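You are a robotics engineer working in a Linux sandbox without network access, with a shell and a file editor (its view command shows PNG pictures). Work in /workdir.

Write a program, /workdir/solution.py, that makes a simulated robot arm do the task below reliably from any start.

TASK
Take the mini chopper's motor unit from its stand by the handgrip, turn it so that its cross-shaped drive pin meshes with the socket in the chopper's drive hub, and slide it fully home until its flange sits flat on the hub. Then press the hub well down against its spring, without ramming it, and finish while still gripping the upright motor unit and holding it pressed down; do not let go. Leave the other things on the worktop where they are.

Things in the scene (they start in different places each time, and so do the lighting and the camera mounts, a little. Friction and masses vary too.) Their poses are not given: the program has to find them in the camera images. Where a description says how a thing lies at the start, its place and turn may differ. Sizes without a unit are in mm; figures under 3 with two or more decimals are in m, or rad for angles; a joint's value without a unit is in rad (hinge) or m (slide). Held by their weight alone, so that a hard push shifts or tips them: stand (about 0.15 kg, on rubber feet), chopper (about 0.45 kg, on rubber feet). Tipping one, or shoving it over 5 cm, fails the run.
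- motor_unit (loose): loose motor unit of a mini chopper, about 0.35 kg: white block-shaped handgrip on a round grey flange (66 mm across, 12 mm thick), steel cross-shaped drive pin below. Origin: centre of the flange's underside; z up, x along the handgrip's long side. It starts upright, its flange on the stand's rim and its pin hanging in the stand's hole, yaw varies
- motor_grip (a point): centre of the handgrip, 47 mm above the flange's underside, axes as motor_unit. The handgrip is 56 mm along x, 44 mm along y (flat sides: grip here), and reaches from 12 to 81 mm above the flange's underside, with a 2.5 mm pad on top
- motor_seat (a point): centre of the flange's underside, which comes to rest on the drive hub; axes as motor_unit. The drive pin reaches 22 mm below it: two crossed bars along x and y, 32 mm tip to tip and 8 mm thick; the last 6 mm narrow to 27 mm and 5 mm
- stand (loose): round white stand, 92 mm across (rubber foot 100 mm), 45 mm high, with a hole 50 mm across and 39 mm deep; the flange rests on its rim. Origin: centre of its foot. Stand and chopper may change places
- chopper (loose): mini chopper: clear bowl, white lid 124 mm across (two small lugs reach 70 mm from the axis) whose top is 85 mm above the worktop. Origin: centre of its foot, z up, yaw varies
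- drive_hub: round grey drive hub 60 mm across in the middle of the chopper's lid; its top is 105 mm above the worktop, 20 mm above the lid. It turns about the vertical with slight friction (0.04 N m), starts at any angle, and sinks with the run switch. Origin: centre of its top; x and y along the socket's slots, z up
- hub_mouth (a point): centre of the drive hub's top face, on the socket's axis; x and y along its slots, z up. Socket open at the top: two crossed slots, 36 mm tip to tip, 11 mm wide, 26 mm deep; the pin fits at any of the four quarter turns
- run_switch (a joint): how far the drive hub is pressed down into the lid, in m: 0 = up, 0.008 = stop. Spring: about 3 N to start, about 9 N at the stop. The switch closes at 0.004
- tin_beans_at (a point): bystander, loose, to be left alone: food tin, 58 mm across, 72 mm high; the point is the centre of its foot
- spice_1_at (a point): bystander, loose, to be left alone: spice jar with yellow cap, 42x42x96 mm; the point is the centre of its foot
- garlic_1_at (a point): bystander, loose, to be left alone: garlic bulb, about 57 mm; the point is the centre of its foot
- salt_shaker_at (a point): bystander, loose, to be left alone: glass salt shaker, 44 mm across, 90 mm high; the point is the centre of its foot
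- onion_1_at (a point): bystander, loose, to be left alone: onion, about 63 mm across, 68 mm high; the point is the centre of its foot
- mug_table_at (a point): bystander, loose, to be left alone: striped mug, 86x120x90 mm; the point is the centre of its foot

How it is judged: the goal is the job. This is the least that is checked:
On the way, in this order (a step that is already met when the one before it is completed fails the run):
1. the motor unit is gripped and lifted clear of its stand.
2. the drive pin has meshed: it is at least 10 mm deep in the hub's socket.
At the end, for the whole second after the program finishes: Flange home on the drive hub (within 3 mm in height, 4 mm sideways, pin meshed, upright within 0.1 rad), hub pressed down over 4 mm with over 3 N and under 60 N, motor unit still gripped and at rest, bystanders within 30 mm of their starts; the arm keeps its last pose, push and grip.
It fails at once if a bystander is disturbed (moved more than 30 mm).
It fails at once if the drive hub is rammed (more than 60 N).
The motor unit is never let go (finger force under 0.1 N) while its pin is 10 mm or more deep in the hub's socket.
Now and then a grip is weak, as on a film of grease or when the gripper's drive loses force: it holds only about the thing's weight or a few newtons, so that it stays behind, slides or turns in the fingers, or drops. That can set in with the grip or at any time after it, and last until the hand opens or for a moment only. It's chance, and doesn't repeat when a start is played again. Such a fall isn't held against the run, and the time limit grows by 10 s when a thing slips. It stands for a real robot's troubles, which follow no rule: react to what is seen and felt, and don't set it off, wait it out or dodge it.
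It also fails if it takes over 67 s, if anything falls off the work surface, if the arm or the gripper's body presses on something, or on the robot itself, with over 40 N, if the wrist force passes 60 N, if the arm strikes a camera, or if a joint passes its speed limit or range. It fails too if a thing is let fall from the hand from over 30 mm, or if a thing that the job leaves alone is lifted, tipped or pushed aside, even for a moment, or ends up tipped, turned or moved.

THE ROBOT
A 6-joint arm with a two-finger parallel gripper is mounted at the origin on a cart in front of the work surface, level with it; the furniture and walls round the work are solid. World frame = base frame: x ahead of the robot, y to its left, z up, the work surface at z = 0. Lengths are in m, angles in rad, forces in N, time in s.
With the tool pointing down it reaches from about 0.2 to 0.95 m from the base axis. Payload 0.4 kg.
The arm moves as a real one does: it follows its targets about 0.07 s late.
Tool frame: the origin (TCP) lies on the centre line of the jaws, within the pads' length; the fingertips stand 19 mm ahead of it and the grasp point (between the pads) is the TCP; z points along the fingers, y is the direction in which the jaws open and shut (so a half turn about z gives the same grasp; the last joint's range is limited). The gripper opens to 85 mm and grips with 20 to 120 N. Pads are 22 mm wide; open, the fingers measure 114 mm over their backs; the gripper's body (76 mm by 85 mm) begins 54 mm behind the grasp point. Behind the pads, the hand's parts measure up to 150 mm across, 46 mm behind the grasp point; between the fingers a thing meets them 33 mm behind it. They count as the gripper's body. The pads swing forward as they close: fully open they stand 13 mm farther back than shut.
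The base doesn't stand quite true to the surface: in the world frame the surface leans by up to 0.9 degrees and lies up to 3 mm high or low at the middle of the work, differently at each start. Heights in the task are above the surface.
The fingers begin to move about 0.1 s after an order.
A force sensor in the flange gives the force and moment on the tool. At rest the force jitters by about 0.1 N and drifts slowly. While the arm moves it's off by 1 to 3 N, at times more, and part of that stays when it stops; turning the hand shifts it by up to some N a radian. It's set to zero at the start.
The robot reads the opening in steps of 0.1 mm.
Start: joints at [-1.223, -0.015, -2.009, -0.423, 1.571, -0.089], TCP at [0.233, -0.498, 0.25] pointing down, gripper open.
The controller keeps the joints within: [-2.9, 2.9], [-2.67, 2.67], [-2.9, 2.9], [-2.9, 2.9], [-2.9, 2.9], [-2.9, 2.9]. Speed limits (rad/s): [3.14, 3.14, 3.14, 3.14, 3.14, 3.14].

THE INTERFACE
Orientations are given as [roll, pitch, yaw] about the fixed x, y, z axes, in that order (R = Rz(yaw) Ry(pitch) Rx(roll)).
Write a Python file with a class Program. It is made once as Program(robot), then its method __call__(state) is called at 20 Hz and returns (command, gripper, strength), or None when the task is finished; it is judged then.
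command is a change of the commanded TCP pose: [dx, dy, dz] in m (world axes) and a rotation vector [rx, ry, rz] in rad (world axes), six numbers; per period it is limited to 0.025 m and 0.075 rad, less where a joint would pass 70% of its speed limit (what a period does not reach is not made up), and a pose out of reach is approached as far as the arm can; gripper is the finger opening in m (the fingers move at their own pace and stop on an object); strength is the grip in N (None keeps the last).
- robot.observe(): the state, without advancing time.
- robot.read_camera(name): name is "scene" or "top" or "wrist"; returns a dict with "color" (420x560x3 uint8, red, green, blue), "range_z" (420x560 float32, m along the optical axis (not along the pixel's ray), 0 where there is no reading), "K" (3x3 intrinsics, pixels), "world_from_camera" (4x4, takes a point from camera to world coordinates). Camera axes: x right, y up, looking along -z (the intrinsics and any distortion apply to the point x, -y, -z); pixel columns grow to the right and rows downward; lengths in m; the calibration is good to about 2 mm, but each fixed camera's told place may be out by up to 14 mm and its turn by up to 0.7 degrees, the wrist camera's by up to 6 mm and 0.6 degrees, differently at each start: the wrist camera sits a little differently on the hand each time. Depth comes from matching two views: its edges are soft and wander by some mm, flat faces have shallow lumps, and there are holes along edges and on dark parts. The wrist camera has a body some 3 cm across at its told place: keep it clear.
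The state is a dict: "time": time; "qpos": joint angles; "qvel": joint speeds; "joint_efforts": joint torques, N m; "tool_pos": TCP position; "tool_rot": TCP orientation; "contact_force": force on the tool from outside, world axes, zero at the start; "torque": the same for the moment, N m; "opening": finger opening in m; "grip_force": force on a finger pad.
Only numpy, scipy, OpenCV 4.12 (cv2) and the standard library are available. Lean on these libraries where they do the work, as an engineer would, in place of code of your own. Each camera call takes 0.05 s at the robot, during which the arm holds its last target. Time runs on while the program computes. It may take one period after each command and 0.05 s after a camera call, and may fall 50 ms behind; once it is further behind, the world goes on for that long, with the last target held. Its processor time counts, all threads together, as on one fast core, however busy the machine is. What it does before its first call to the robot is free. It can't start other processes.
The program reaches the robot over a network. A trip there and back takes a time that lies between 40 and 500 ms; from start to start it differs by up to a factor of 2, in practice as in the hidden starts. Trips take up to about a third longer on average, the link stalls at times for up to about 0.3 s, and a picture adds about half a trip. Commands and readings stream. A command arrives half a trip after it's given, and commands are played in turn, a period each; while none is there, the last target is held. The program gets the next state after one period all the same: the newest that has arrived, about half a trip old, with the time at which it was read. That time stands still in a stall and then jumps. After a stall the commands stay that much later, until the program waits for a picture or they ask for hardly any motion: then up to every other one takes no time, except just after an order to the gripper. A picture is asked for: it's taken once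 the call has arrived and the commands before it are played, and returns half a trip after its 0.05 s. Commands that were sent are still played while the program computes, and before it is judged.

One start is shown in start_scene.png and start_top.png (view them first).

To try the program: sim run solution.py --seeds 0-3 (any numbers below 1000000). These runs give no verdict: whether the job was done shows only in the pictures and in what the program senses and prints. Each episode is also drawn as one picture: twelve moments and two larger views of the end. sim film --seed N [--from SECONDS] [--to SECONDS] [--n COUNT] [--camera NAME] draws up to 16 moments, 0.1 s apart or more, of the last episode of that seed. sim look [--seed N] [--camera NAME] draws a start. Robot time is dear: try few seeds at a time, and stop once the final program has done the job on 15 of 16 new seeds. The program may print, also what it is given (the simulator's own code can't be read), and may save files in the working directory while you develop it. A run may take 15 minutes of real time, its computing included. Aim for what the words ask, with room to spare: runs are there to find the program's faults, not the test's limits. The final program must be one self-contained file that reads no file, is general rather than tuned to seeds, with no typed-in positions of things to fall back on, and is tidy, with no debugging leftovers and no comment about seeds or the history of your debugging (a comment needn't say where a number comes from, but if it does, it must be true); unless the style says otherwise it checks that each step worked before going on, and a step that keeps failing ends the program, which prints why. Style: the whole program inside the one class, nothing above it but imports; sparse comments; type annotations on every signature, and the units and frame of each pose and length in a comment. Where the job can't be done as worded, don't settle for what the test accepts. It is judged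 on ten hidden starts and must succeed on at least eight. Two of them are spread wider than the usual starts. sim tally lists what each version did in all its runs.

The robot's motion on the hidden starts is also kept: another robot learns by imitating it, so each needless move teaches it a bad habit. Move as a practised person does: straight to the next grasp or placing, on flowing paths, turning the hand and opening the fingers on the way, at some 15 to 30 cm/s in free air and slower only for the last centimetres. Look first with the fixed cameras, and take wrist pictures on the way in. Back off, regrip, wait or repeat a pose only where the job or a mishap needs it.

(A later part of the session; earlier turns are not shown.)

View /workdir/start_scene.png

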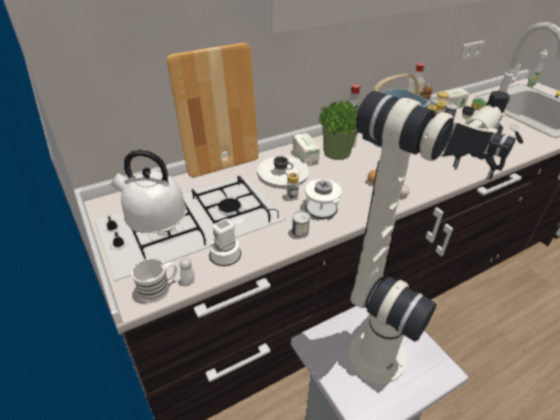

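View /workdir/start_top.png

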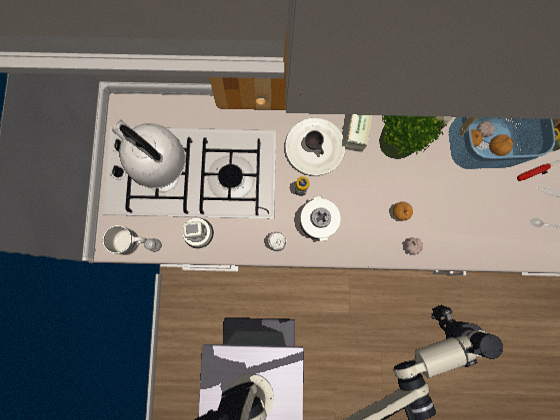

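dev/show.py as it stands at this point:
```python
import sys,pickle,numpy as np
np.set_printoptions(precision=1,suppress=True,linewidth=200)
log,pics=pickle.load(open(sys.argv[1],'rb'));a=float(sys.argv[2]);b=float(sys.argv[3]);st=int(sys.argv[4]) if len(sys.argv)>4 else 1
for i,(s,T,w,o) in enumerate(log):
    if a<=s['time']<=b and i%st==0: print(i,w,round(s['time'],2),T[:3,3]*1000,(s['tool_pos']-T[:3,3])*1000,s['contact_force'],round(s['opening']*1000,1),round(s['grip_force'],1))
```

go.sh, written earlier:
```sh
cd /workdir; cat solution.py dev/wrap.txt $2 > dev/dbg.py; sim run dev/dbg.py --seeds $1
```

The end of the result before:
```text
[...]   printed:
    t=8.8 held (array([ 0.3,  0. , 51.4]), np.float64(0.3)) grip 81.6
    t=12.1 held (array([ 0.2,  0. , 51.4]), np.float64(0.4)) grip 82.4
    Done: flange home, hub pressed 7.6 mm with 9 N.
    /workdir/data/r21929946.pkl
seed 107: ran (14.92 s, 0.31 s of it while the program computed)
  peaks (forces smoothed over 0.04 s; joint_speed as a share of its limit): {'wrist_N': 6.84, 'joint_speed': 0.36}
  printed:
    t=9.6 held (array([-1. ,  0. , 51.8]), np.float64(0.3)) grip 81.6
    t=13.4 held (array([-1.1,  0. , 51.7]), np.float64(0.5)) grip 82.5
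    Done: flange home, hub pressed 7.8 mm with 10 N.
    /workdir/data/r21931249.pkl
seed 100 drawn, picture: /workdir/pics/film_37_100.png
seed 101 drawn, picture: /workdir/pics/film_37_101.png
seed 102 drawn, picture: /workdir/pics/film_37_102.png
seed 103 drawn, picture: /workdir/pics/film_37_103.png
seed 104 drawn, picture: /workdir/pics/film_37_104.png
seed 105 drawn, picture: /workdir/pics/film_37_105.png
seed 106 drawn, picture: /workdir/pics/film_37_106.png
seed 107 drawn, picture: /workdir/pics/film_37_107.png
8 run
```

```bash
cd /workdir/dev; python3 show.py ../data/r21930324.pkl 0 14 3 | cut -c1-130; cat > t7.py <<'E'
import sys,pickle,numpy as np,cv2
im=np.full((1200,1600,3),255,np.uint8)
for k,f in enumerate(sys.argv[1:]):
    log,pics=pickle.load(open(f,'rb'));t=np.array([l[0]['time'] for l in log]);P=np.array([l[0]['tool_pos'] for l in log])
    Y=np.unwrap([l[0]['tool_rot'][2] for l in log]);ok=np.r_[True,np.diff(t)>0];t,P,Y=t[ok],P[ok],Y[ok]
    v=np.linalg.norm(np.gradient(P,t,axis=0),axis=1);oy=150*k+140
    cv2.polylines(im,[np.c_[t*55,oy-v*350].astype(np.int32)],0,(0,0,0));cv2.line(im,(0,oy-105),(800,oy-105),(200,200,200))
    cv2.polylines(im,[np.c_[t*55,oy-60-Y*20].astype(np.int32)],0,(0,0,255))
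    cv2.polylines(im,[np.c_[950-P[:,1]*400,oy+80-P[:,0]*320].astype(np.int32)],0,(255,0,0))
    cv2.polylines(im,[np.c_[1320-P[:,1]*500,oy+30-P[:,2]*500].astype(np.int32)],0,(0,120,0))
cv2.imwrite('a.png',im)
E
python3 t7.py ../data/r21920762.pkl ../data/r21919913.pkl ../data/r21920513.pkl ../data/r21920164.pkl ../data/r21929588.pkl ../data/r21930324.pkl ../data/r21929946.pkl ../data/r21931249.pkl
```

View /workdir/dev/a.png

View /workdir/pics/film_37_105.png

```text
0 approach/glide 0.0 [ 230.9 -496.8  247.7] [-0.  -0.1 -0. ] [0. 0. 0.] 85.4 0.0
3 approach/glide 1.04 [ 233.2 -491.   247.7] [-2.3 -5.9  0. ] [ 0.2 -0.1 -0. ] 85.4 0.0
6 approach/glide 1.21 [ 241.3 -470.4  247.7] [-10.4 -26.5   0. ] [-0.  -0.1  0.1] 85.4 0.0
9 approach/glide 1.36 [ 254.9 -435.9  247.7] [-23.2 -59.8   1.6] [-0.7 -1.4 -0.1] 73.2 0.0
12 approach/glide 1.51 [ 270.2 -396.8  247.7] [-33.9 -89.3   2.5] [-0.3 -1.1  1.1] 66.0 0.0
15 approach/glide 1.65 [ 285.6 -357.8  247.7] [ -39.  -103.9    2.8] [-2.7  0.1  0.7] 66.0 0.0
18 approach/glide 1.75 [ 300.9 -318.8  247.7] [ -44.5 -118.9    3.2] [-1.  -1.3 -0.4] 66.0 0.0
21 approach/glide 1.93 [ 316.3 -279.8  247.7] [ -40.8 -110.1    3.3] [-1.5  0.7 -0.7] 66.0 0.0
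24 approach/glide 2.11 [ 331.7 -240.7  247.7] [ -38.2 -103.6    3.3] [-0.6 -0.  -0.2] 66.0 0.0
27 approach/glide 2.26 [ 347.  -201.7  247.7] [ -38.2 -103.6    3.4] [ 0.4 -0.2  0.1] 66.0 0.0
30 approach/glide 2.4 [ 362.4 -162.7  247.7] [ -39.  -105.7    3.4] [-2.5 -1.4  0.1] 66.0 0.0
33 approach/glide 2.55 [ 377.7 -123.7  247.7] [ -39.  -105.8    3.4] [-1.6 -0.3 -0.6] 66.0 0.0
36 approach/glide 2.71 [393.1 -84.6 247.7] [ -38.1 -103.6    3.4] [-2.3 -1.6  0.6] 66.0 0.0
39 approach/glide 2.78 [408.4 -45.6 247.7] [ -45.8 -123.1    3.4] [-1.7  0.6  1.5] 66.0 0.0
42 approach/glide 2.98 [423.8  -6.6 247.7] [ -41.7 -109.4    2.7] [-2.2 -1.6 -2.2] 66.0 0.0
45 approach/glide 3.13 [439.1  32.4 247.7] [ -43.1 -108.2    0.6] [-3.6 -1.6 -1.9] 66.0 0.0
48 approach/glide 3.25 [454.5  71.4 247.7] [ -46.5 -115.9    0.7] [-1.9 -1.  -0.4] 66.0 0.0
51 approach/glide 3.45 [469.8 110.5 247.2] [ -41.7 -103.     1.4] [-3.4  0.3  0.2] 66.0 0.0
54 approach/glide 3.58 [481.8 140.8 226.7] [-40.3 -98.8  21.9] [-3.4  0.4  0.5] 66.0 0.0
57 approach/glide 3.76 [484.6 147.9 200.3] [-25.4 -60.6  48.5] [-2.1 -1.9 -0.5] 66.0 0.0
60 approach/glide 3.9 [484.8 148.4 189.3] [-10.8 -24.9  56.1] [-3.5 -1.7  3. ] 66.0 0.0
63 grasp/glide 4.05 [486.3 147.8 191.4] [-2.7 -1.8 30. ] [-3.5 -0.5  0.8] 66.0 0.0
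66 grasp/glide 4.78 [484.  145.3 187.1] [2.5 2.  4.1] [-3.8 -1.4  0.2] 66.0 0.0
69 grasp/glide 4.94 [478.2 139.1 171.5] [ 8.3  7.9 19.6] [-3.7 -1.4  0.4] 66.0 0.0
72 grasp/glide 5.09 [473.5 134.1 147.7] [12.6 11.8 42. ] [-3.9 -0.1  0.4] 66.0 0.0
75 grasp/glide 5.19 [471.1 131.9 123.1] [13.1 11.9 63.2] [-3.2 -0.7  1.2] 66.0 0.0
78 grasp/glide 5.38 [470.5 131.4 105.4] [ 7.7  6.3 63.4] [-4.7 -1.2  0.2] 66.0 0.0
81 grasp/glide 5.54 [470.4 131.4  99.9] [ 2.6  0.6 41.7] [-3.7 -2.4  0.1] 66.0 0.0
84 grasp/close 5.68 [470.4 131.4  99.8] [ 0.6 -1.7 18.9] [-3.1 -0.4 -1.3] 66.0 0.0
87 grasp/close 5.83 [470.4 131.4  99.8] [ 0.  -2.9  3.5] [-3.4 -0.8 -0.6] 66.0 0.0
90 grasp/close 5.97 [470.4 131.4  99.8] [ 0.4 -2.1 -0.6] [-3.2 -0.9 -0.1] 66.0 0.0
93 grasp/close 6.12 [470.4 131.4  99.8] [ 0.5 -2.1 -0.5] [-3.6 -0.9 -0.2] 56.6 0.0
96 carry/glide 6.25 [470.9 129.3 102. ] [ 0.2  1.4 -2.2] [-1.7 -1.5  2.6] 43.3 81.9
99 carry/glide 6.45 [470.9 129.3 117.4] [  0.1   1.3 -17.6] [-2.  -0.8  1.5] 43.3 81.7
102 carry/glide 6.56 [470.9 129.3 147.6] [  0.1   1.2 -47.8] [-2.7 -0.9  2.4] 43.3 81.6
105 carry/glide 6.74 [471.3 127.3 184.1] [ -3.7   2.5 -83.5] [-2.4 -0.2 -4.3] 43.4 61.0
108 carry/glide 6.89 [476.3 101.5 207.4] [ -9.7  27.9 -89.5] [-2.8 -0.2 -4.5] 43.4 60.8
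111 carry/glide 7.05 [483.2  65.5 209.8] [-15.8  63.7 -57.4] [-3.9  0.5 -2.4] 43.4 60.8
114 carry/glide 7.18 [490.1  29.3 209.8] [-21.9  99.3 -25. ] [-5.5  4.4 -1.5] 43.4 60.6
117 carry/glide 7.32 [497.1  -6.9 209.8] [-23.  110.9  -5.6] [-2.3 -0.6 -2.4] 43.4 60.5
120 carry/glide 7.5 [504.  -43.1 209.8] [-22.4 102.7  -3.6] [-3.6 -0.2 -2.8] 43.4 60.5
123 carry/glide 7.62 [511.  -79.3 209.8] [-23.7 108.4  -3.4] [-2.8  0.2 -3.4] 43.4 60.5
126 carry/glide 7.8 [ 517.9 -115.5  209.8] [-22.8 102.5  -3.7] [-4.2  0.3 -3.9] 43.4 60.5
129 carry/glide 7.94 [ 524.9 -151.7  209.8] [-22.9 104.8  -3.6] [-2.9  0.4 -2.6] 43.4 60.5
132 carry/glide 8.08 [ 531.8 -187.9  209.8] [-23.1 107.   -3.6] [-4.  -0.6 -3.2] 43.4 60.5
135 carry/glide 8.24 [ 538.7 -223.9  209.8] [-22.5 104.9  -3.6] [-2.6 -0.5 -5.2] 43.4 60.5
138 carry/glide 8.4 [ 544.4 -253.6  209.8] [-20.7  96.5  -3.6] [-4.  -0.2 -3.2] 43.4 60.5
141 carry/glide 8.51 [ 547.3 -268.7  209.8] [-18.2  85.4  -3.4] [-2.9 -0.6 -4.6] 43.4 60.5
144 carry/glide 8.68 [ 547.8 -271.3  209.8] [-10.4  45.6  -3. ] [-3.9 -0.6 -2.8] 43.4 60.5
147 install/insert/glide 9.46 [ 549.6 -271.7  210.2] [-2.1  2.  -0.3] [-3.2 -0.5 -3.4] 43.4 60.5
150 install/insert/glide 9.61 [ 559.3 -274.   210.4] [-11.8   4.2  -0.6] [-3.5 -0.4 -3.3] 43.4 60.5
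153 install/insert/glide 9.77 [ 574.7 -277.7  210.4] [-26.8   7.5  -0.4] [-3.5 -0.4 -2.9] 43.4 60.5
156 install/insert/glide 9.91 [ 590.2 -281.4  207.9] [-38.3   9.3   2.4] [-4.1 -0.8 -3.7] 43.4 60.5
159 install/insert/glide 10.07 [ 599.7 -283.6  199.4] [-34.2   8.2  11.2] [-3.1 -1.1 -3.1] 43.4 60.5
162 install/insert/glide 10.21 [ 601.  -283.9  193.2] [-20.3   5.4  17. ] [-4.1 -0.8 -2.4] 43.4 60.5
165 install/insert 10.31 [ 601.  -283.9  189.9] [-10.1   3.2  17.9] [-2.8 -1.7 -2.3] 43.4 60.5
168 install/insert 10.43 [ 601.  -283.9  186.6] [-2.   2.7 13.4] [-2.7 -0.1 -3.1] 43.4 60.5
171 install/insert 10.67 [ 601.  -283.9  183.3] [ 1.4  1.4 10.2] [-3.7 -0.5 -3.5] 43.4 60.5
174 install/insert 10.8 [ 601.  -283.9  180. ] [ 1.2  0.7 11.1] [-3.  -0.7 -3.5] 43.4 60.6
177 install/insert 10.93 [ 600.9 -284.1  176.7] [ 0.1  0.6 10.3] [-3.5 -0.5 -3. ] 43.4 60.6
180 install/insert 11.07 [ 601.  -284.5  175.1] [-0.   1.6  8.5] [-3.2 -0.6 -2.6] 43.4 60.6
183 install/insert 11.12 [ 600.9 -284.9  173. ] [0.  2.2 9.2] [-3.4 -0.5 -3.1] 43.4 60.6
186 install/insert 11.39 [ 601.  -285.1  172.4] [-0.4  2.6  4.2] [-3.2 -0.6 -2.6] 43.4 60.6
189 install/insert 11.56 [ 601.  -285.3  169.6] [-0.2  2.7  7. ] [-3.4 -0.8 -2.4] 43.4 60.6
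192 install/insert 11.69 [ 600.8 -285.3  166.9] [0.3 2.5 8.9] [-3.7 -0.4 -0.7] 43.4 60.5
195 install/insert 11.85 [ 600.6 -285.3  165.9] [1.1 2.  8.6] [-3.4 -0.1 -0.7] 43.4 60.6
198 install/insert 12.02 [ 600.6 -285.3  163.3] [-0.4  1.   7.6] [-2.7  0.3 -4.1] 43.4 60.7
201 install/insert 12.15 [ 600.5 -285.3  160. ] [-0.3  1.1  8.1] [-2.8 -0.6 -3.4] 43.4 60.7
204 install/insert 12.3 [ 600.5 -285.2  157.2] [-0.3  1.1  8.8] [-3.2 -0.6 -3. ] 43.4 60.7
207 install/insert 12.46 [ 600.5 -285.2  156.2] [-0.2  1.1  9.1] [-2.7 -0.6 -3.1] 43.4 60.7
210 install/insert 12.47 [ 600.5 -285.2  155.7] [-0.2  1.1  9.4] [-3.  -0.7 -3. ] 43.4 60.7
213 install/insert 12.76 [ 600.5 -285.2  153.6] [0.1 1.  6. ] [-4.1 -0.3 -0.1] 43.4 60.8
216 install/insert 12.9 [ 600.5 -285.2  151.1] [0.4 0.9 7.1] [-3.9 -0.2  0.4] 43.4 60.8
219  13.05 [ 600.5 -285.2  150.8] [0.4 0.9 6.4] [-3.7 -0.5  1. ] 43.4 60.9
```

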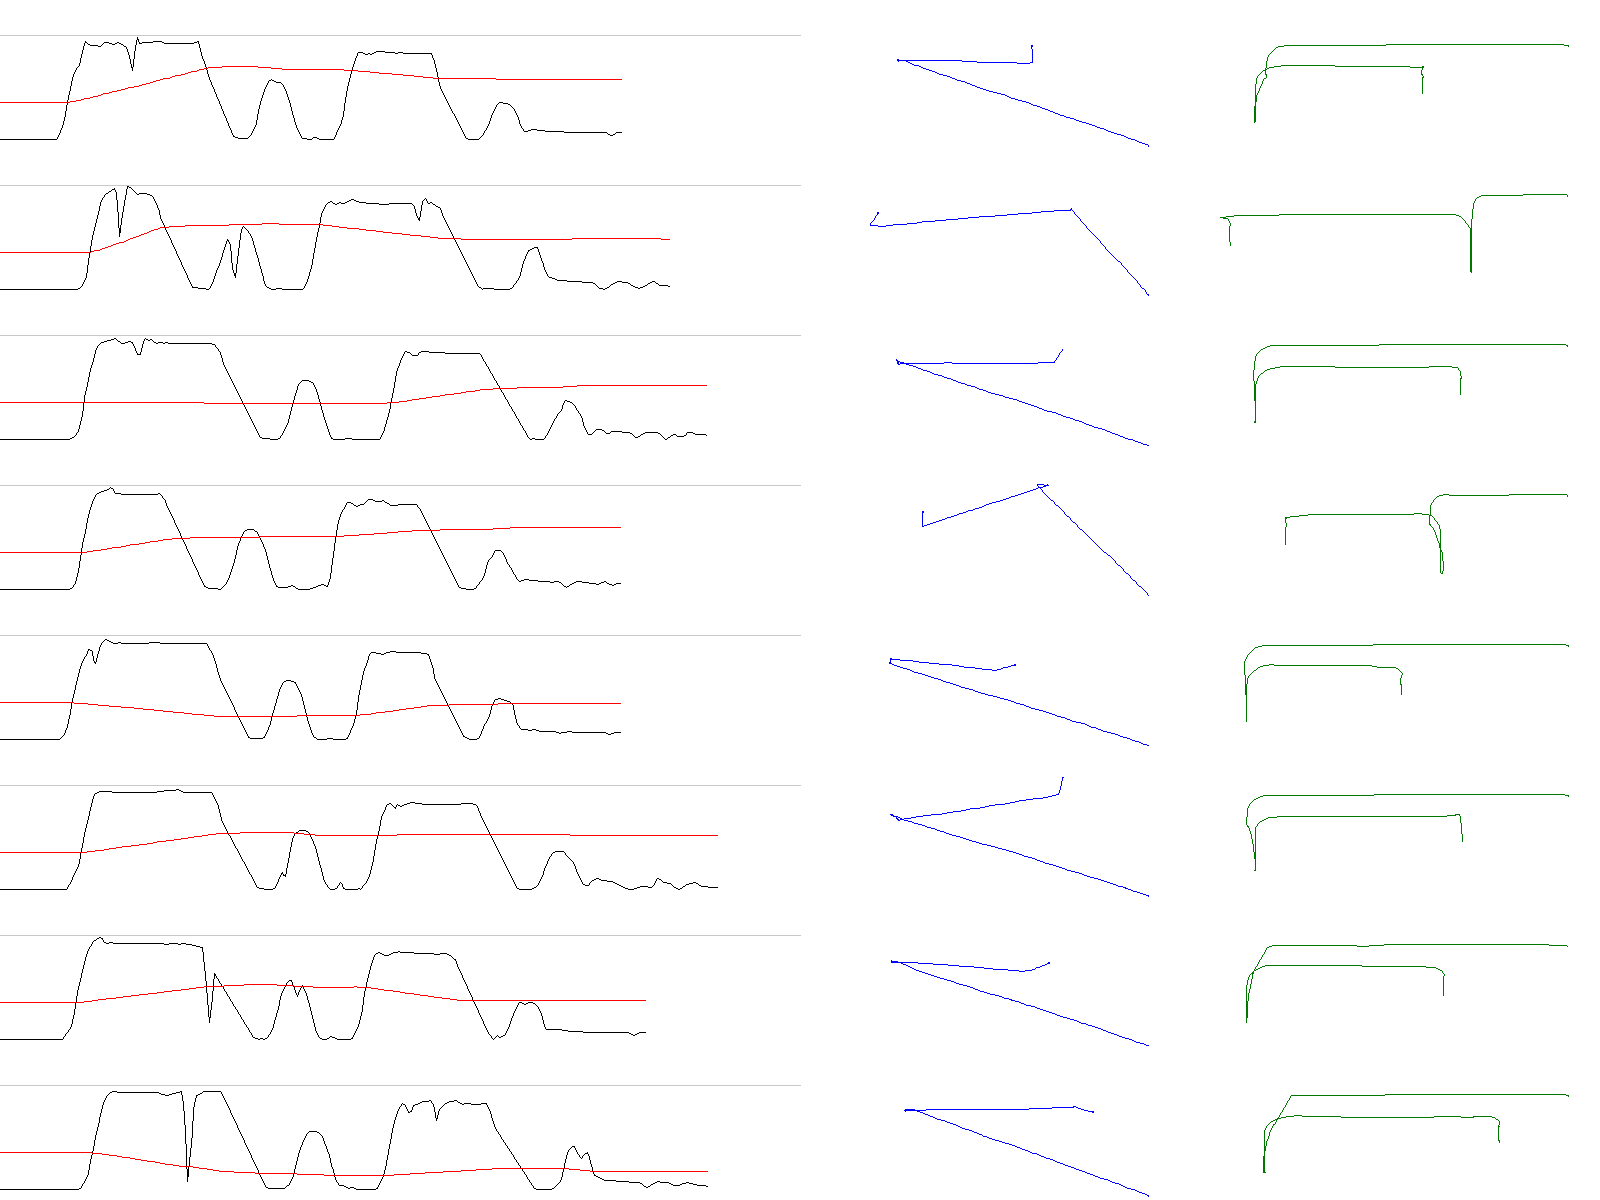

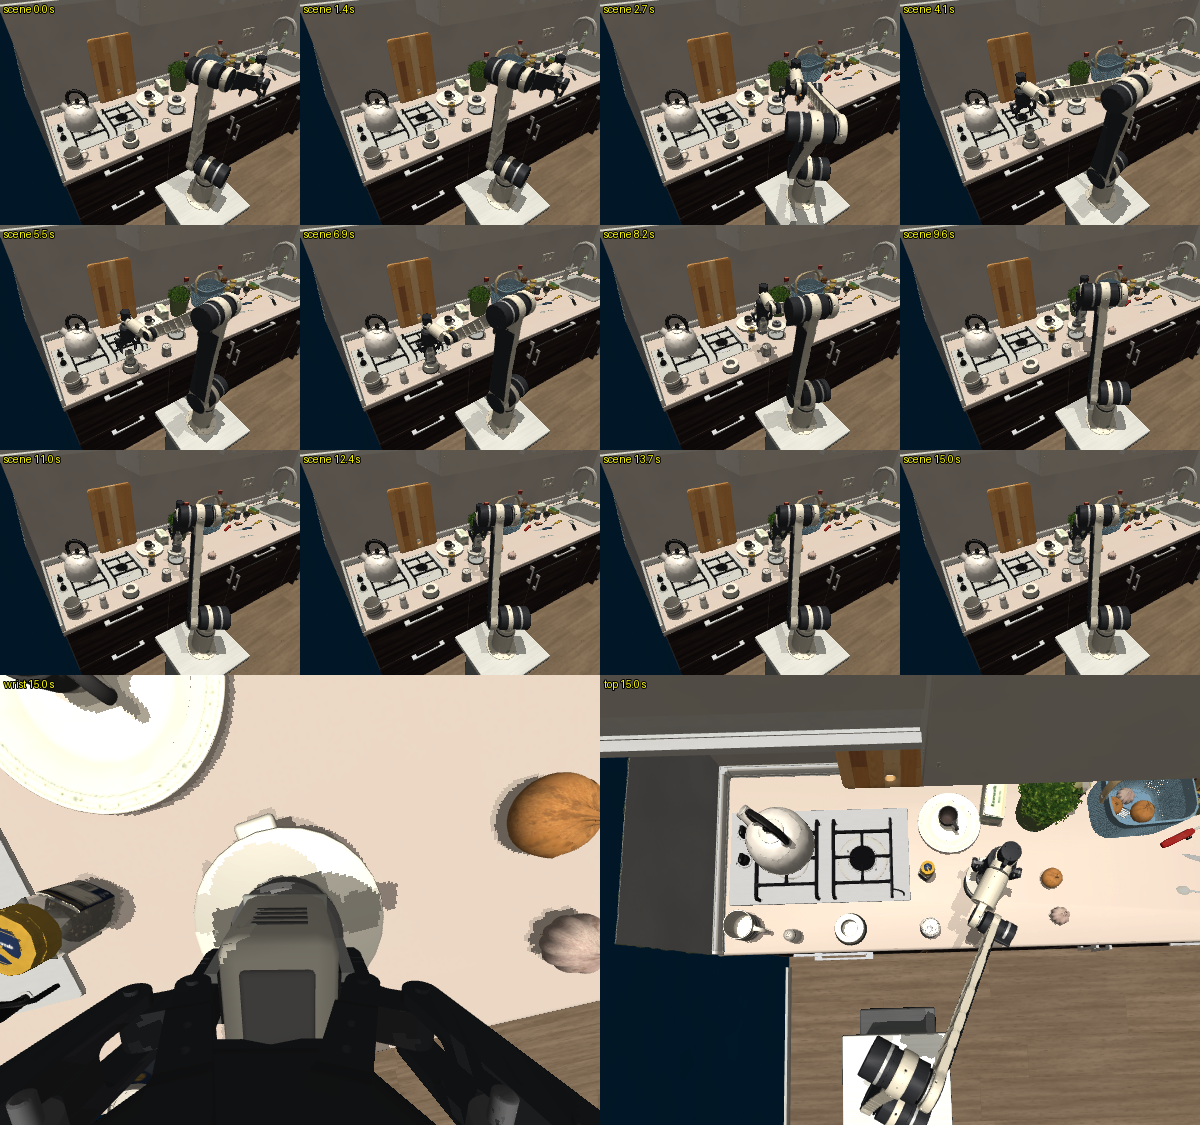

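```bash
cd /workdir; awk 'length>120{print FILENAME": "FNR": "length}' solution.py; sed -n 1,420p solution.py
```

```bash
cd /workdir/dev; bash go.sh 30-32 dev/drop.txt
```

```text
solution.py: 243: 121
solution.py: 362: 130
solution.py: 384: 124
solution.py: 512: 122
solution.py: 600: 124
solution.py: 623: 121
from collections.abc import Callable, Generator, Sequence
from itertools import product

import cv2
import numpy as np
from scipy.interpolate import BSpline
from scipy.optimize import least_squares
from scipy.spatial import KDTree
from scipy.spatial.transform import Rotation


class Program:
    """Moves the chopper's motor unit from its stand onto the drive hub and holds it pressed down.

    Lengths are in m, angles in rad, forces in N, times in s. A pose is a 4x4 matrix. Poses, points
    and lengths are in the world frame unless a comment names another. Steps that move the arm are
    generators that yield one command per period.
    """

    Array = np.ndarray
    Steps = Generator[np.ndarray, None, object]

    class Failure(Exception):
        """The job can't go on; the message says why."""

    PERIOD = 0.05  # s
    TRIES = 4
    UP = np.array([0.0, 0.0, 1.0])
    DOWN = np.diag([1.0, -1.0, -1.0, 1.0])  # pose of a tool that points down, at yaw 0
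    MAX_TWIST = 2.55  # rad, tool yaw from the arm's bearing; keeps the last joint in range

    # m, motor frame: along z from the flange's underside
    MOTOR_TOP = 0.0835
    GRIP_HEIGHT = 0.052  # a deep grip: the palm is just clear of the motor's top
    PIN = 0.022
    # m, above the worktop
    STAND_TOP = 0.045
    LID_TOP = 0.085
    HUB_TOP = 0.105

    STROKE = 0.008  # m, the hub's travel to its stop
    PRESS = 12.0  # N on the hub, a little over the spring's force at the stop
    STIFFNESS = 8000.0  # N/m, of the arm in z
    STRENGTH = 80.0  # N
    OPEN = 0.066  # m, fingers ready for the flat sides; their backs stay over the stand's foot
    VIEW_BACK = 0.050  # m, hub ahead of the held motor along tool x, so that the camera sees both
    VIEW_CLEAR = 0.028  # m, pin tip above the hub for that picture
    CELL = 0.004  # m, side of a height map cell
    MAP_CORNER = np.array([0.0, -1.0])  # m, x and y of the height map's first cell

    def __init__(self, robot: object) -> None:
        self.robot = robot
        self.state: dict = {}
        self.target = np.eye(4)  # commanded tool pose
        self.opening = 0.085  # m, commanded
        self.mount = np.eye(4)  # told pose of the wrist camera, tool frame
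        self.camera = np.eye(4)  # its calibrated pose, tool frame
        self.last_hold = np.zeros(3)  # m, where the tool last had something in its fingers
        self.heights = np.full((250, 500), -0.1, np.float32)  # m above the worktop, motor left out
        self.top_error = np.zeros(3)  # m, from where the top camera sees things to where they are
        self.script = self.job()

    def __call__(self, state: dict) -> tuple[np.ndarray, float, float] | None:
        self.state = state
        if state["grip_force"] > 0.5 and not self.empty():
            self.last_hold = state["tool_pos"]
        try:
            return next(self.script), self.opening, self.STRENGTH
        except StopIteration:
            return None
        except self.Failure as reason:
            print(f"Giving up: {reason}.")
            return None

    # ---- The job ----

    def job(self) -> Steps:
        rough, hub = self.survey()
        self.calibrate()
        motor = yield from self.approach(rough, hub)
        if motor is None:
            raise self.Failure("the wrist camera doesn't find the motor unit")
        self.top_error = motor[:3, 3] - rough[:3, 3]
        hub = self.shifted(hub, self.top_error)
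        stand = motor[:3, 3].copy()  # m, centre of the stand's rim
        for attempt in range(self.TRIES):
            if attempt:
                print("The motor unit has slipped out of the hand; fetching it.")
                motor = yield from self.recover(stand, hub)
            if (yield from self.grasp(motor)) and (yield from self.carry(hub)) and (yield from self.install(hub)):
                return
        raise self.Failure("the motor unit slipped out of the hand every time")

    def approach(self, motor: Array, hub: Array) -> Steps:
        """Brings the open hand over the upright motor; returns its pose as seen there, or None."""
        def effort(yaw: float) -> float:
            view = self.hub_view(hub, yaw)
            turning = abs(yaw - self.yaw(self.target)) + abs(self.yaw(view) - yaw)
            path = np.linalg.norm(view[:2, 3] - motor[:2, 3])
            camera = (self.pose(motor[:3, 3] + self.GRIP_HEIGHT * self.UP, yaw) @ self.DOWN @ self.camera)[:3, 3]
            crowded = self.tallest_between(camera, camera) > camera[2] - 0.03
            return turning + 25 * path + 20 * crowded + 100 * (abs(yaw - bearing) > self.MAX_TWIST)

        bearing = self.bearing(motor)
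        yaw = min((bearing + self.wrap(self.yaw(motor) + turn - bearing) for turn in (0, np.pi)), key=effort)
        view = self.pose(motor[:3, 3] + (self.MOTOR_TOP + 0.06) * self.UP, yaw) @ self.DOWN
        self.opening = self.OPEN
        yield from self.glide([np.r_[view[:2, 3], max(self.target[2, 3], view[2, 3])]], view, 0.28)
        points, _ = self.look()
        motor = self.find_upright_motor(points, motor)
        self.resync(self.refresh())
        return motor

    def hub_view(self, hub: Array, yaw: float) -> Array:
        """Tool pose for the picture of hub and held motor, at the meshing yaw nearest to yaw."""
        meshing = self.yaw(hub) + np.arange(-4, 5) * np.pi / 2
        meshing = meshing[abs(meshing - self.bearing(hub)) < self.MAX_TWIST]
        view = self.pose(hub[:3, 3], meshing[abs(meshing - yaw).argmin()])
        return view @ self.pose([-self.VIEW_BACK, 0, self.GRIP_HEIGHT + self.PIN + self.VIEW_CLEAR]) @ self.DOWN

    def top_grip(self, motor: Array) -> Array:
        """Tool pose that grips the flat sides from the motor's top with the least turning."""
        grips = [motor @ self.pose([0, 0, self.GRIP_HEIGHT], turn) @ self.DOWN for turn in (0, np.pi)]
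        return min(grips, key=lambda grip: abs(self.yaw(grip) - self.yaw(self.target))
                   + 100 * (self.twist(grip) > self.MAX_TWIST + 0.2))

    def grasp(self, motor: Array) -> Steps:
        """Comes down on the handgrip and closes; returns whether the fingers hold it."""
        grip = self.top_grip(motor)
        yield from self.glide([grip[:3, 3] - 0.065 * grip[:3, 2]], grip, 0.17)
        return (yield from self.close())

    def carry(self, hub: Array) -> Steps:
        """Lifts the motor out and takes it beside the hub; returns whether it came along."""
        start = self.target[:3, 3]
        view = self.hub_view(hub, self.yaw(self.target))
        level = max(view[2, 3], self.tallest_between(start, view[:3, 3]) + 0.03 + self.PIN + self.GRIP_HEIGHT)
        corners = [start + 0.03 * self.UP, np.r_[start[:2], level], np.r_[view[:2, 3], level]]
        return (yield from self.glide(corners, view, 0.25, abort=self.empty))

    def install(self, hub: Array) -> Steps:
        """Meshes the pin and presses the hub, checking by eye and by force after each move.

        Updates hub in place. Returns False if the motor leaves the hand.
        """
        hub_in_view, jams, hanging = True, 0, 0.0
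        for _ in range(20):
            points, tool = self.look()
            held = self.find_held_motor(points, tool)
            if self.empty():
                return False
            if held is None:
                continue
            if hub_in_view:
                seen = self.find_hub(points, tool, hub)
                if seen is None:
                    continue
                hub[:] = seen
                hanging, hub_in_view = self.refresh()["contact_force"][2], False
                if np.linalg.norm(self.state["tool_pos"] - self.target[:3, 3]) > 0.004:
                    self.resync(self.state)
            felt = self.refresh()["contact_force"][2] - hanging
            flange = self.local((tool @ held)[:3, 3], hub)  # m, hub frame
            height, aside = flange[2], np.linalg.norm(flange[:2])
            down = height < -0.8 * self.STROKE and aside < 0.004
            if down and 0.7 * self.PRESS < felt < 1.8 * self.PRESS:
                print(f"Done: flange home, hub pressed {-1000 * height:.1f} mm with {felt:.0f} N.")
                return True

            caught = not down and felt > (3.5 if height > 0.006 else 1.8 * self.PRESS)
            if caught or aside > 0.004 and height < self.PIN + 0.003:
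                jams += 1
                if jams == self.TRIES:
                    raise self.Failure("the drive pin doesn't mesh with the socket")
                print("The pin didn't go in; looking again.")
                view = self.shifted(self.hub_view(hub, self.yaw(tool)), (held[2, 3] - self.GRIP_HEIGHT) * self.UP)
                yield from self.glide([np.r_[self.target[:2, 3], view[2, 3]]] * 2, view, 0.1)
                hub_in_view = True
            elif height > 0.004:
                seats = [hub @ self.pose([0, 0, 0], turn * np.pi / 2) @ np.linalg.inv(held) for turn in range(4)]
                seat = max(seats, key=lambda pose: pose[:3, 0] @ tool[:3, 0])
                yield from self.insert(seat, hub[:3, 2], hanging)
            else:
                step = (self.PRESS - felt) / self.STIFFNESS + (0.0 if down else height + self.STROKE)
                yield from self.glide([], self.shifted(self.target, -np.clip(step, -0.002, 0.004) * hub[:3, 2]), 0.02)
        raise self.Failure("the motor unit is never seen home on the pressed hub")

    def insert(self, seat: Array, axis: Array, hanging: float) -> Steps:
        """Slides the pin along the hub's axis and on through the stroke; stops at a jam or a slip.

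        seat is the tool pose with the flange on the unpressed hub; heights (m) are measured from it
        along axis. hanging is the upward force reading with the motor in free air.
        """
        def split(position: np.ndarray) -> tuple[float, np.ndarray]:
            along = (position - seat[:3, 3]) @ axis
            return along, position - seat[:3, 3] - along * axis

        def slipping() -> bool:
            return self.empty() or self.state["grip_force"] < firm

        firm = 0.7 * self.state["grip_force"]
        cruise = speed = 0.022  # m/s
        height, trim = split(self.target[:3, 3])
        if np.linalg.norm(trim) > 0.004 or height > self.PIN + 0.012:
            over = self.PIN + self.VIEW_CLEAR
            corners = [self.target[:3, 3] + max(0.0, over - height) * axis, seat[:3, 3] + over * axis]
            height, trim = self.PIN + 0.010, np.zeros(3)
            if not (yield from self.glide(corners, self.shifted(seat, height * axis), 0.12, cruise, slipping)):
                return
        sink = self.STROKE + self.PRESS / self.STIFFNESS
        sent = [(height, trim)]
        for _ in range(120):
            felt = self.state["contact_force"][2] - hanging
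            actual, aside = split(self.state["tool_pos"])
            if slipping() or felt > 5.0 and 0.0 < actual < self.PIN + 0.01 or height + sink < 2e-4:
                return
            if self.PIN - 0.008 < actual < self.PIN + 0.007 and felt < 2.5:
                trim_then = min(sent, key=lambda entry: abs(entry[0] - actual))[1]
                trim = trim + 0.35 * (np.clip(trim_then - aside, -0.002, 0.002) - trim)
            # Readings come late: get no further ahead of them than the hub can give way.
            limit = np.clip(actual, 0.0, self.PIN + 0.003) - sink
            speed = np.clip(10.0 * (height - limit), 0.0, min(cruise, speed + 0.006))
            height -= speed * self.PERIOD
            sent.append((height, trim))
            yield self.command(self.shifted(seat, height * axis + trim))

    # ---- Fetching a dropped motor ----

    def recover(self, stand: Array, hub: Array) -> Steps:
        """Finds the motor, stands it up if need be, and returns its pose with the hand above it."""
        spot = self.last_hold
        for _ in range(self.TRIES):
            motor, points = yield from self.search(spot)
            ground = self.ground_around(motor, points)
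            if motor[2, 2] > np.cos(0.5) and self.clearance(self.top_grip(motor), self.OPEN, ground) > 0:
                self.opening = self.OPEN
                return motor
            self.find_stand(points, stand)
            upright = [self.pose(stand, yaw) for yaw in np.arange(16) * np.pi / 8]
            plan = (self.plan_move(motor, upright, 1.25, ground)
                    or self.plan_move(motor, self.roomy_poses(motor, ground), 1.8, ground))
            if plan is None:
                raise self.Failure("the dropped motor unit lies where the hand can't grip it without touching something")
            hold, opening, goal = plan
            if not (yield from self.move_motor(motor @ hold, goal @ hold, opening)):
                spot = self.last_hold
                continue
            spot = goal[:3, 3]
            if goal[2, 2] > 0.99:
                motor = yield from self.approach(goal, hub)
                if motor is not None:
                    return motor
        raise self.Failure("the dropped motor unit can't be stood up")

    def search(self, spot: Array) -> Steps:
        """Looks down at spot, then further afield; returns the motor's pose and the picture's points."""
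        for _ in range(self.TRIES):
            view = self.pose([*spot[:2], 0.26], self.yaw(self.target)) @ self.pose([-0.04, 0, 0]) @ self.DOWN
            self.opening = 0.085
            yield from self.glide([np.r_[self.target[:2, 3], view[2, 3]]], view, 0.2)
            points, _ = self.look(crisp=True)
            points = points[(points[:, 2] > -0.03) & (points[:, 2] < 0.225)]
            for blob in self.newcomers(points):
                motor = self.find_loose_motor(blob, points)
                if motor is not None:
                    self.resync(self.refresh())
                    return motor, points
            blobs = self.newcomers(self.top_view())
            if not blobs or np.linalg.norm(blobs[0].mean(axis=0)[:2] - spot[:2]) < 0.03:
                break
            spot = blobs[0].mean(axis=0)
        raise self.Failure("the dropped motor unit isn't found lying or standing on the worktop")

    def holds(self, motor: Array, max_slant: float, ground: dict) -> list[tuple[Array, float]]:
        """Free ways to grip the motor, best first: (tool pose in the motor frame, finger opening).

        The hand comes in aslant, up to max_slant (rad) from the motor's axis.
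        """
        options = []
        for turn, slant in product(range(4), np.radians(np.arange(-100, 101, 10))):
            opening = (0.062, 0.074)[turn % 2]
            for height, back in ((self.GRIP_HEIGHT, 0.007), (0.036, 0.011))[:1 + int(abs(slant) > 1.2)]:
                hold = self.pose([0, 0, height], turn * np.pi / 2)
                hold[:3, :3] = hold[:3, :3] @ Rotation.from_rotvec([0, slant, 0]).as_matrix()
                hold = hold @ self.pose([0, 0, back]) @ self.DOWN
                grip = motor @ hold
                lean = np.arccos(np.clip(-grip[2, 2], -1, 1))
                if abs(slant) < max_slant and lean < 1.15:
                    room = self.clearance(grip, opening, ground)
                    awkward = max(lean, abs(slant) * (max_slant < np.pi / 2))
                    turning = abs(self.yaw(grip) - self.yaw(self.target))
                    if room > 0:
                        options.append((awkward + 0.08 * turning - 40 * min(room, 0.01), hold, opening))
        return [option[1:] for option in sorted(options, key=lambda option: option[0])]

    def plan_move(self, motor: Array, goals: Sequence[Array], max_slant: float, ground: dict) -> tuple | None:
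        """A hold, its finger opening and one of the motor poses goals, such that the hand stays clear."""
        for hold, opening in self.holds(motor, max_slant, ground):
            free = [goal for goal in goals if self.clearance(goal @ hold, opening, ground) > 0.003]
            if free:
                first = self.attitude(motor @ hold)
                return hold, opening, min(free, key=lambda goal: np.linalg.norm(self.attitude(goal @ hold) - first))
        return None

    def roomy_poses(self, motor: Array, ground: dict) -> list[Array]:
        """Poses of the motor, lying on the barest stretch of worktop, from which it can be stood up."""
        places = self.cell_centres()
        worktop = places @ ground["plane"][:2] + ground["plane"][2]
        bare = cv2.medianBlur((abs(ground["z"] - worktop) < 0.006).astype(np.uint8), 5)
        room = self.CELL * cv2.distanceTransform(bare, cv2.DIST_L2, 5)
        reach = np.linalg.norm(places, axis=2)
        score = np.minimum(room, 0.11) - 0.08 * np.linalg.norm(places - motor[:2, 3], axis=2) - (reach > 0.72)
        best = np.unravel_index(score.argmax(), score.shape)
        if room[best] < 0.065:
            return []
        on_flat_side = abs(motor[2, 1]) > abs(motor[2, 0])
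        lying = self.pose([0, 0, 0.028 if on_flat_side else 0.031])  # on the flange's rim and the handgrip's top
        roll = np.pi / 2 * np.round(np.arctan2(motor[2, 1], -motor[2, 0]) / (np.pi / 2))
        lying[:3, :3] = Rotation.from_euler("zy", [roll, np.pi / 2 + (0.15 if on_flat_side else 0.07)]).as_matrix()
        poses = [self.pose([*places[best], worktop[best]], yaw) @ lying @ self.pose([0, 0, -0.04])
                 for yaw in np.arange(8) * np.pi / 4]
        return [pose for pose in poses if self.holds(pose, 1.0, ground)]

    def move_motor(self, grip: Array, place: Array, opening: float) -> Steps:
        """Takes the motor at tool pose grip and sets it down at place; returns whether it got there."""
        def raised(pose: np.ndarray, back: float = 0.0) -> np.ndarray:
            moved = self.shifted(pose, -back * pose[:3, 2])
            moved[2, 3] = max(0.22, moved[2, 3])
            return moved

        self.opening = opening
        yield from self.glide([], raised(grip, 0.05), 0.25)
        yield from self.glide([grip[:3, 3] - 0.05 * grip[:3, 2]] * 2, grip, 0.17)
        if not ((yield from self.close())
                and (yield from self.glide([], raised(grip), 0.2, abort=self.empty))
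                and (yield from self.glide([], raised(place), 0.2, abort=self.empty))
                and (yield from self.glide([], self.shifted(place, 0.026 * self.UP), 0.17, abort=self.empty))):
            return False
        yield from self.wait(lambda: abs(self.state["tool_pos"][2] - self.target[2, 3]) < 0.004)
        hanging = self.state["contact_force"][2]
        yield from self.glide([], self.shifted(place, 0.0015 * self.UP), 0.02,
                              abort=lambda: self.state["contact_force"][2] - hanging > 6.0)
        self.opening = opening
        yield from self.wait(lambda: self.state["opening"] > opening - 0.004)
        yield from self.glide([self.target[:3, 3] - 0.05 * place[:3, 2]] * 2, raised(place, 0.05), 0.2)
        return True

    def ground_around(self, motor: Array, points: Array) -> dict:
        """Maps of all but the motor: "z" of its top, and per radius the lowest z of a ball's centre.

        "plane" is the worktop's.
        """
        plane = self.fit_level(points[points[:, 2] < 0.03][::5])
        z = self.heights + self.cell_centres() @ plane[:2] + plane[2]
        others = points[self.motor_distance(self.local(points, motor)) > 0.006]
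        cells = tuple(self.cell(others).T)
        z[cells] = -0.1
        np.maximum.at(z, cells, others[:, 2])
        z = cv2.medianBlur(z.astype(np.float32), 3)
        ground = {"plane": plane, "z": z}
        for radius in (0.008, 0.02, 0.04):
            steps = [cv2.dilate(z, self.disc(wide * radius)) + tall * radius for wide, tall in ((0.6, 1), (0.85, 0.8), (1, 0.55))]
            ground[radius] = np.max(steps, axis=0)
        return ground

    def clearance(self, tool: Array, opening: float, ground: dict) -> float:
        """Least height of hand, camera and wrist over the ground, at a tool pose and on the way in."""
        jaw = opening / 2
        quarter = [[0.004, jaw + 0.007, 0.006], [0.004, jaw + 0.007, -0.008], [0.004, jaw + 0.008, -0.022],
                   [0.008, jaw + 0.016, -0.036], [0.008, jaw + 0.025, -0.046], [0.01, 0.06, -0.066],
                   [0.03, 0.035, -0.062], [0.03, 0.012, -0.062]]
        balls = {  # radius: centres, m, tool frame
            0.008: np.vstack([np.array(quarter) * [x, y, 1] for x, y in product((1, -1), repeat=2)]),
            0.02: np.array([self.camera[:3, 3] + [0, y, 0] for y in (-0.015, 0.015)]),
            0.04: np.array([[0, 0, z] for z in (-0.195, -0.22, -0.16, -0.125, -0.095)]),
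        }
        balls = {radius: centres @ tool[:3, :3].T + tool[:3, 3] for radius, centres in balls.items()}
        wrist = balls[0.04][0]
        bearing = np.arctan2(wrist[1], wrist[0]) - 0.049 / np.hypot(wrist[0], wrist[1])
        across = np.array([-np.sin(bearing), np.cos(bearing), 0])  # axis of the fourth joint
        link = np.cross(across, tool[:3, 2])  # from the wrist to the fourth joint
        link *= 0.165 / np.linalg.norm(link)
        last_joint = np.arccos(np.clip(-link @ tool[:3, 0] / 0.165, -1, 1))
        if np.linalg.norm(wrist + link - 0.212 * self.UP) > 0.8 or max(last_joint, self.twist(tool)) > self.MAX_TWIST + 0.2:
            return -np.inf
        balls[0.04] = np.vstack([balls[0.04], wrist + np.outer([1 / 3, 2 / 3, 1], link), wrist + link - 0.07 * across])
        room = np.inf
        for radius, centres in balls.items():
            swept = np.vstack([centres - back * tool[:3, 2] for back in np.linspace(0, 0.05, 5)])
            room = min(room, (swept[:, 2] - ground[radius][tuple(self.cell(swept).T)]).min())
        return room

    # ---- Motion ----

    def command(self, pose: Array) -> Array:
        turn = Rotation.from_matrix(pose[:3, :3] @ self.target[:3, :3].T).as_rotvec()
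        change = np.r_[pose[:3, 3] - self.target[:3, 3], turn]
        self.target = pose
        return change

    def glide(self, corners: Sequence[Array], goal: Array, speed: float, end_speed: float = 0.0,
              abort: Callable[[], bool] = lambda: False) -> Steps:
        """One smooth move to goal that rounds the corner points; returns False if it was aborted."""
        knots = [self.target[:3, 3]]
        for point in [*corners, goal[:3, 3]]:
            leg = point - knots[-1]
            length = np.linalg.norm(leg)
            if length > 0.25:
                knots += [knots[-1] + leg * 0.1 / length, point - leg * 0.1 / length]
            knots.append(point)
        degree = min(2, len(knots) - 1)
        spacing = np.r_[[0] * degree, np.linspace(0, 1, len(knots) - degree + 1), [1] * degree]
        path = BSpline(spacing, np.array(knots), degree)(np.linspace(0, 1, 300))
        along = np.r_[0, np.cumsum(np.linalg.norm(np.diff(path, axis=0), axis=1))]

        first, last = self.attitude(self.target), self.attitude(goal)
        ramp = 0.25 + speed  # s
        duration = max(along[-1] / speed, np.linalg.norm(last - first) / 1.1) + ramp
        count = int(np.ceil(duration / self.PERIOD))
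        times = (np.arange(count) + 0.5) * duration / count
```

```text
seed 30: ran (48.38 s, 1.02 s of it while the program computed)
  peaks (forces smoothed over 0.04 s; joint_speed as a share of its limit): {'wrist_N': 9.15, 'joint_speed': 0.48}
  printed:
    t=8.8 held None grip 0.0
    The motor unit has slipped out of the hand; fetching it.
    blob 3086 [ 0.592 -0.093  0.056] ([[-0.09, 0.6, 0.79, 0.56], [-0.12, 0.79, -0.61, -0.08], [-0.99, -0.15, -0.0, 0.03]], np.float64(0.9970836033700583))
    move t=11.3 [ 0.592 -0.097  0.042] [-13.  -3. -37.] [ 0.518 -0.345  0.041] [ -4.  -4. -45.] 0.062
    blob 2764 [ 0.523 -0.348  0.057] ([[-0.04, 0.7, 0.71, 0.5], [0.02, 0.71, -0.7, -0.32], [-1.0, -0.01, -0.04, 0.03]], np.float64(0.9949348769898697))
    move t=24.4 [ 0.536 -0.36   0.036] [ 29.  31. -45.] [0.488 0.11  0.098] [-35. -35. -45.] 0.062
    t=42.9 held (array([-1. ,  0. , 52.6]), np.float64(0.6)) grip 81.6
    t=46.8 held (array([-1.1,  0. , 52.5]), np.float64(0.7)) grip 82.6
    Done: flange home, hub pressed 7.9 mm with 13 N.
    /workdir/data/r21962527.pkl
seed 31: ran (38.73 s, 1.07 s of it while the program computed)
  peaks (forces smoothed over 0.04 s; joint_speed as a share of its limit): {'wrist_N': 6.76, 'joint_speed': 0.44}
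  printed:
    The motor unit has slipped out of the hand; fetching it.
    blob 2402 [0.487 0.015 0.127] ([[-0.96, -0.29, -0.01, 0.49], [0.29, -0.96, -0.01, 0.02], [-0.0, -0.01, 1.0, 0.05]], np.float64(1.0))
    The motor unit has slipped out of the hand; fetching it.
    blob 3820 [ 0.453 -0.144  0.048] ([[0.85, -0.09, -0.52, 0.47], [-0.53, -0.14, -0.84, -0.12], [0.0, 0.99, -0.16, 0.03]], np.float64(0.9989528795811519))
    move t=14.9 [ 0.438 -0.168  0.029] [  42.  -26. -122.] [0.487 0.02  0.102] [ -46.   19. -113.] 0.074
    t=33.9 held (array([ 0.7,  0. , 52.1]), np.float64(0.4)) grip 81.6
    t=37.3 held (array([ 0.7,  0. , 52.1]), np.float64(0.4)) grip 82.5
    Done: flange home, hub pressed 7.7 mm with 9 N.
    /workdir/data/r21966164.pkl
seed 32: ran (12.22 s, 0.55 s of it while the program computed)
  peaks (forces smoothed over 0.04 s; joint_speed as a share of its limit): {'wrist_N': 8.08, 'joint_speed': 0.25}
  printed:
    The motor unit has slipped out of the hand; fetching it.
    blob 3434 [ 0.696 -0.083  0.056] ([[-0.03, -0.03, 1.0, 0.66], [0.87, 0.49, 0.04, -0.09], [-0.49, 0.87, 0.01, 0.03]], np.float64(0.9985439720442633))
    Giving up: the dropped motor unit lies where the hand can't grip it without touching something.
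    /workdir/data/r21952403.pkl
seed 30 drawn, picture: /workdir/pics/film_40_30.png
seed 31 drawn, picture: /workdir/pics/film_40_31.png
seed 32 drawn, picture: /workdir/pics/film_40_32.png
3 run
```

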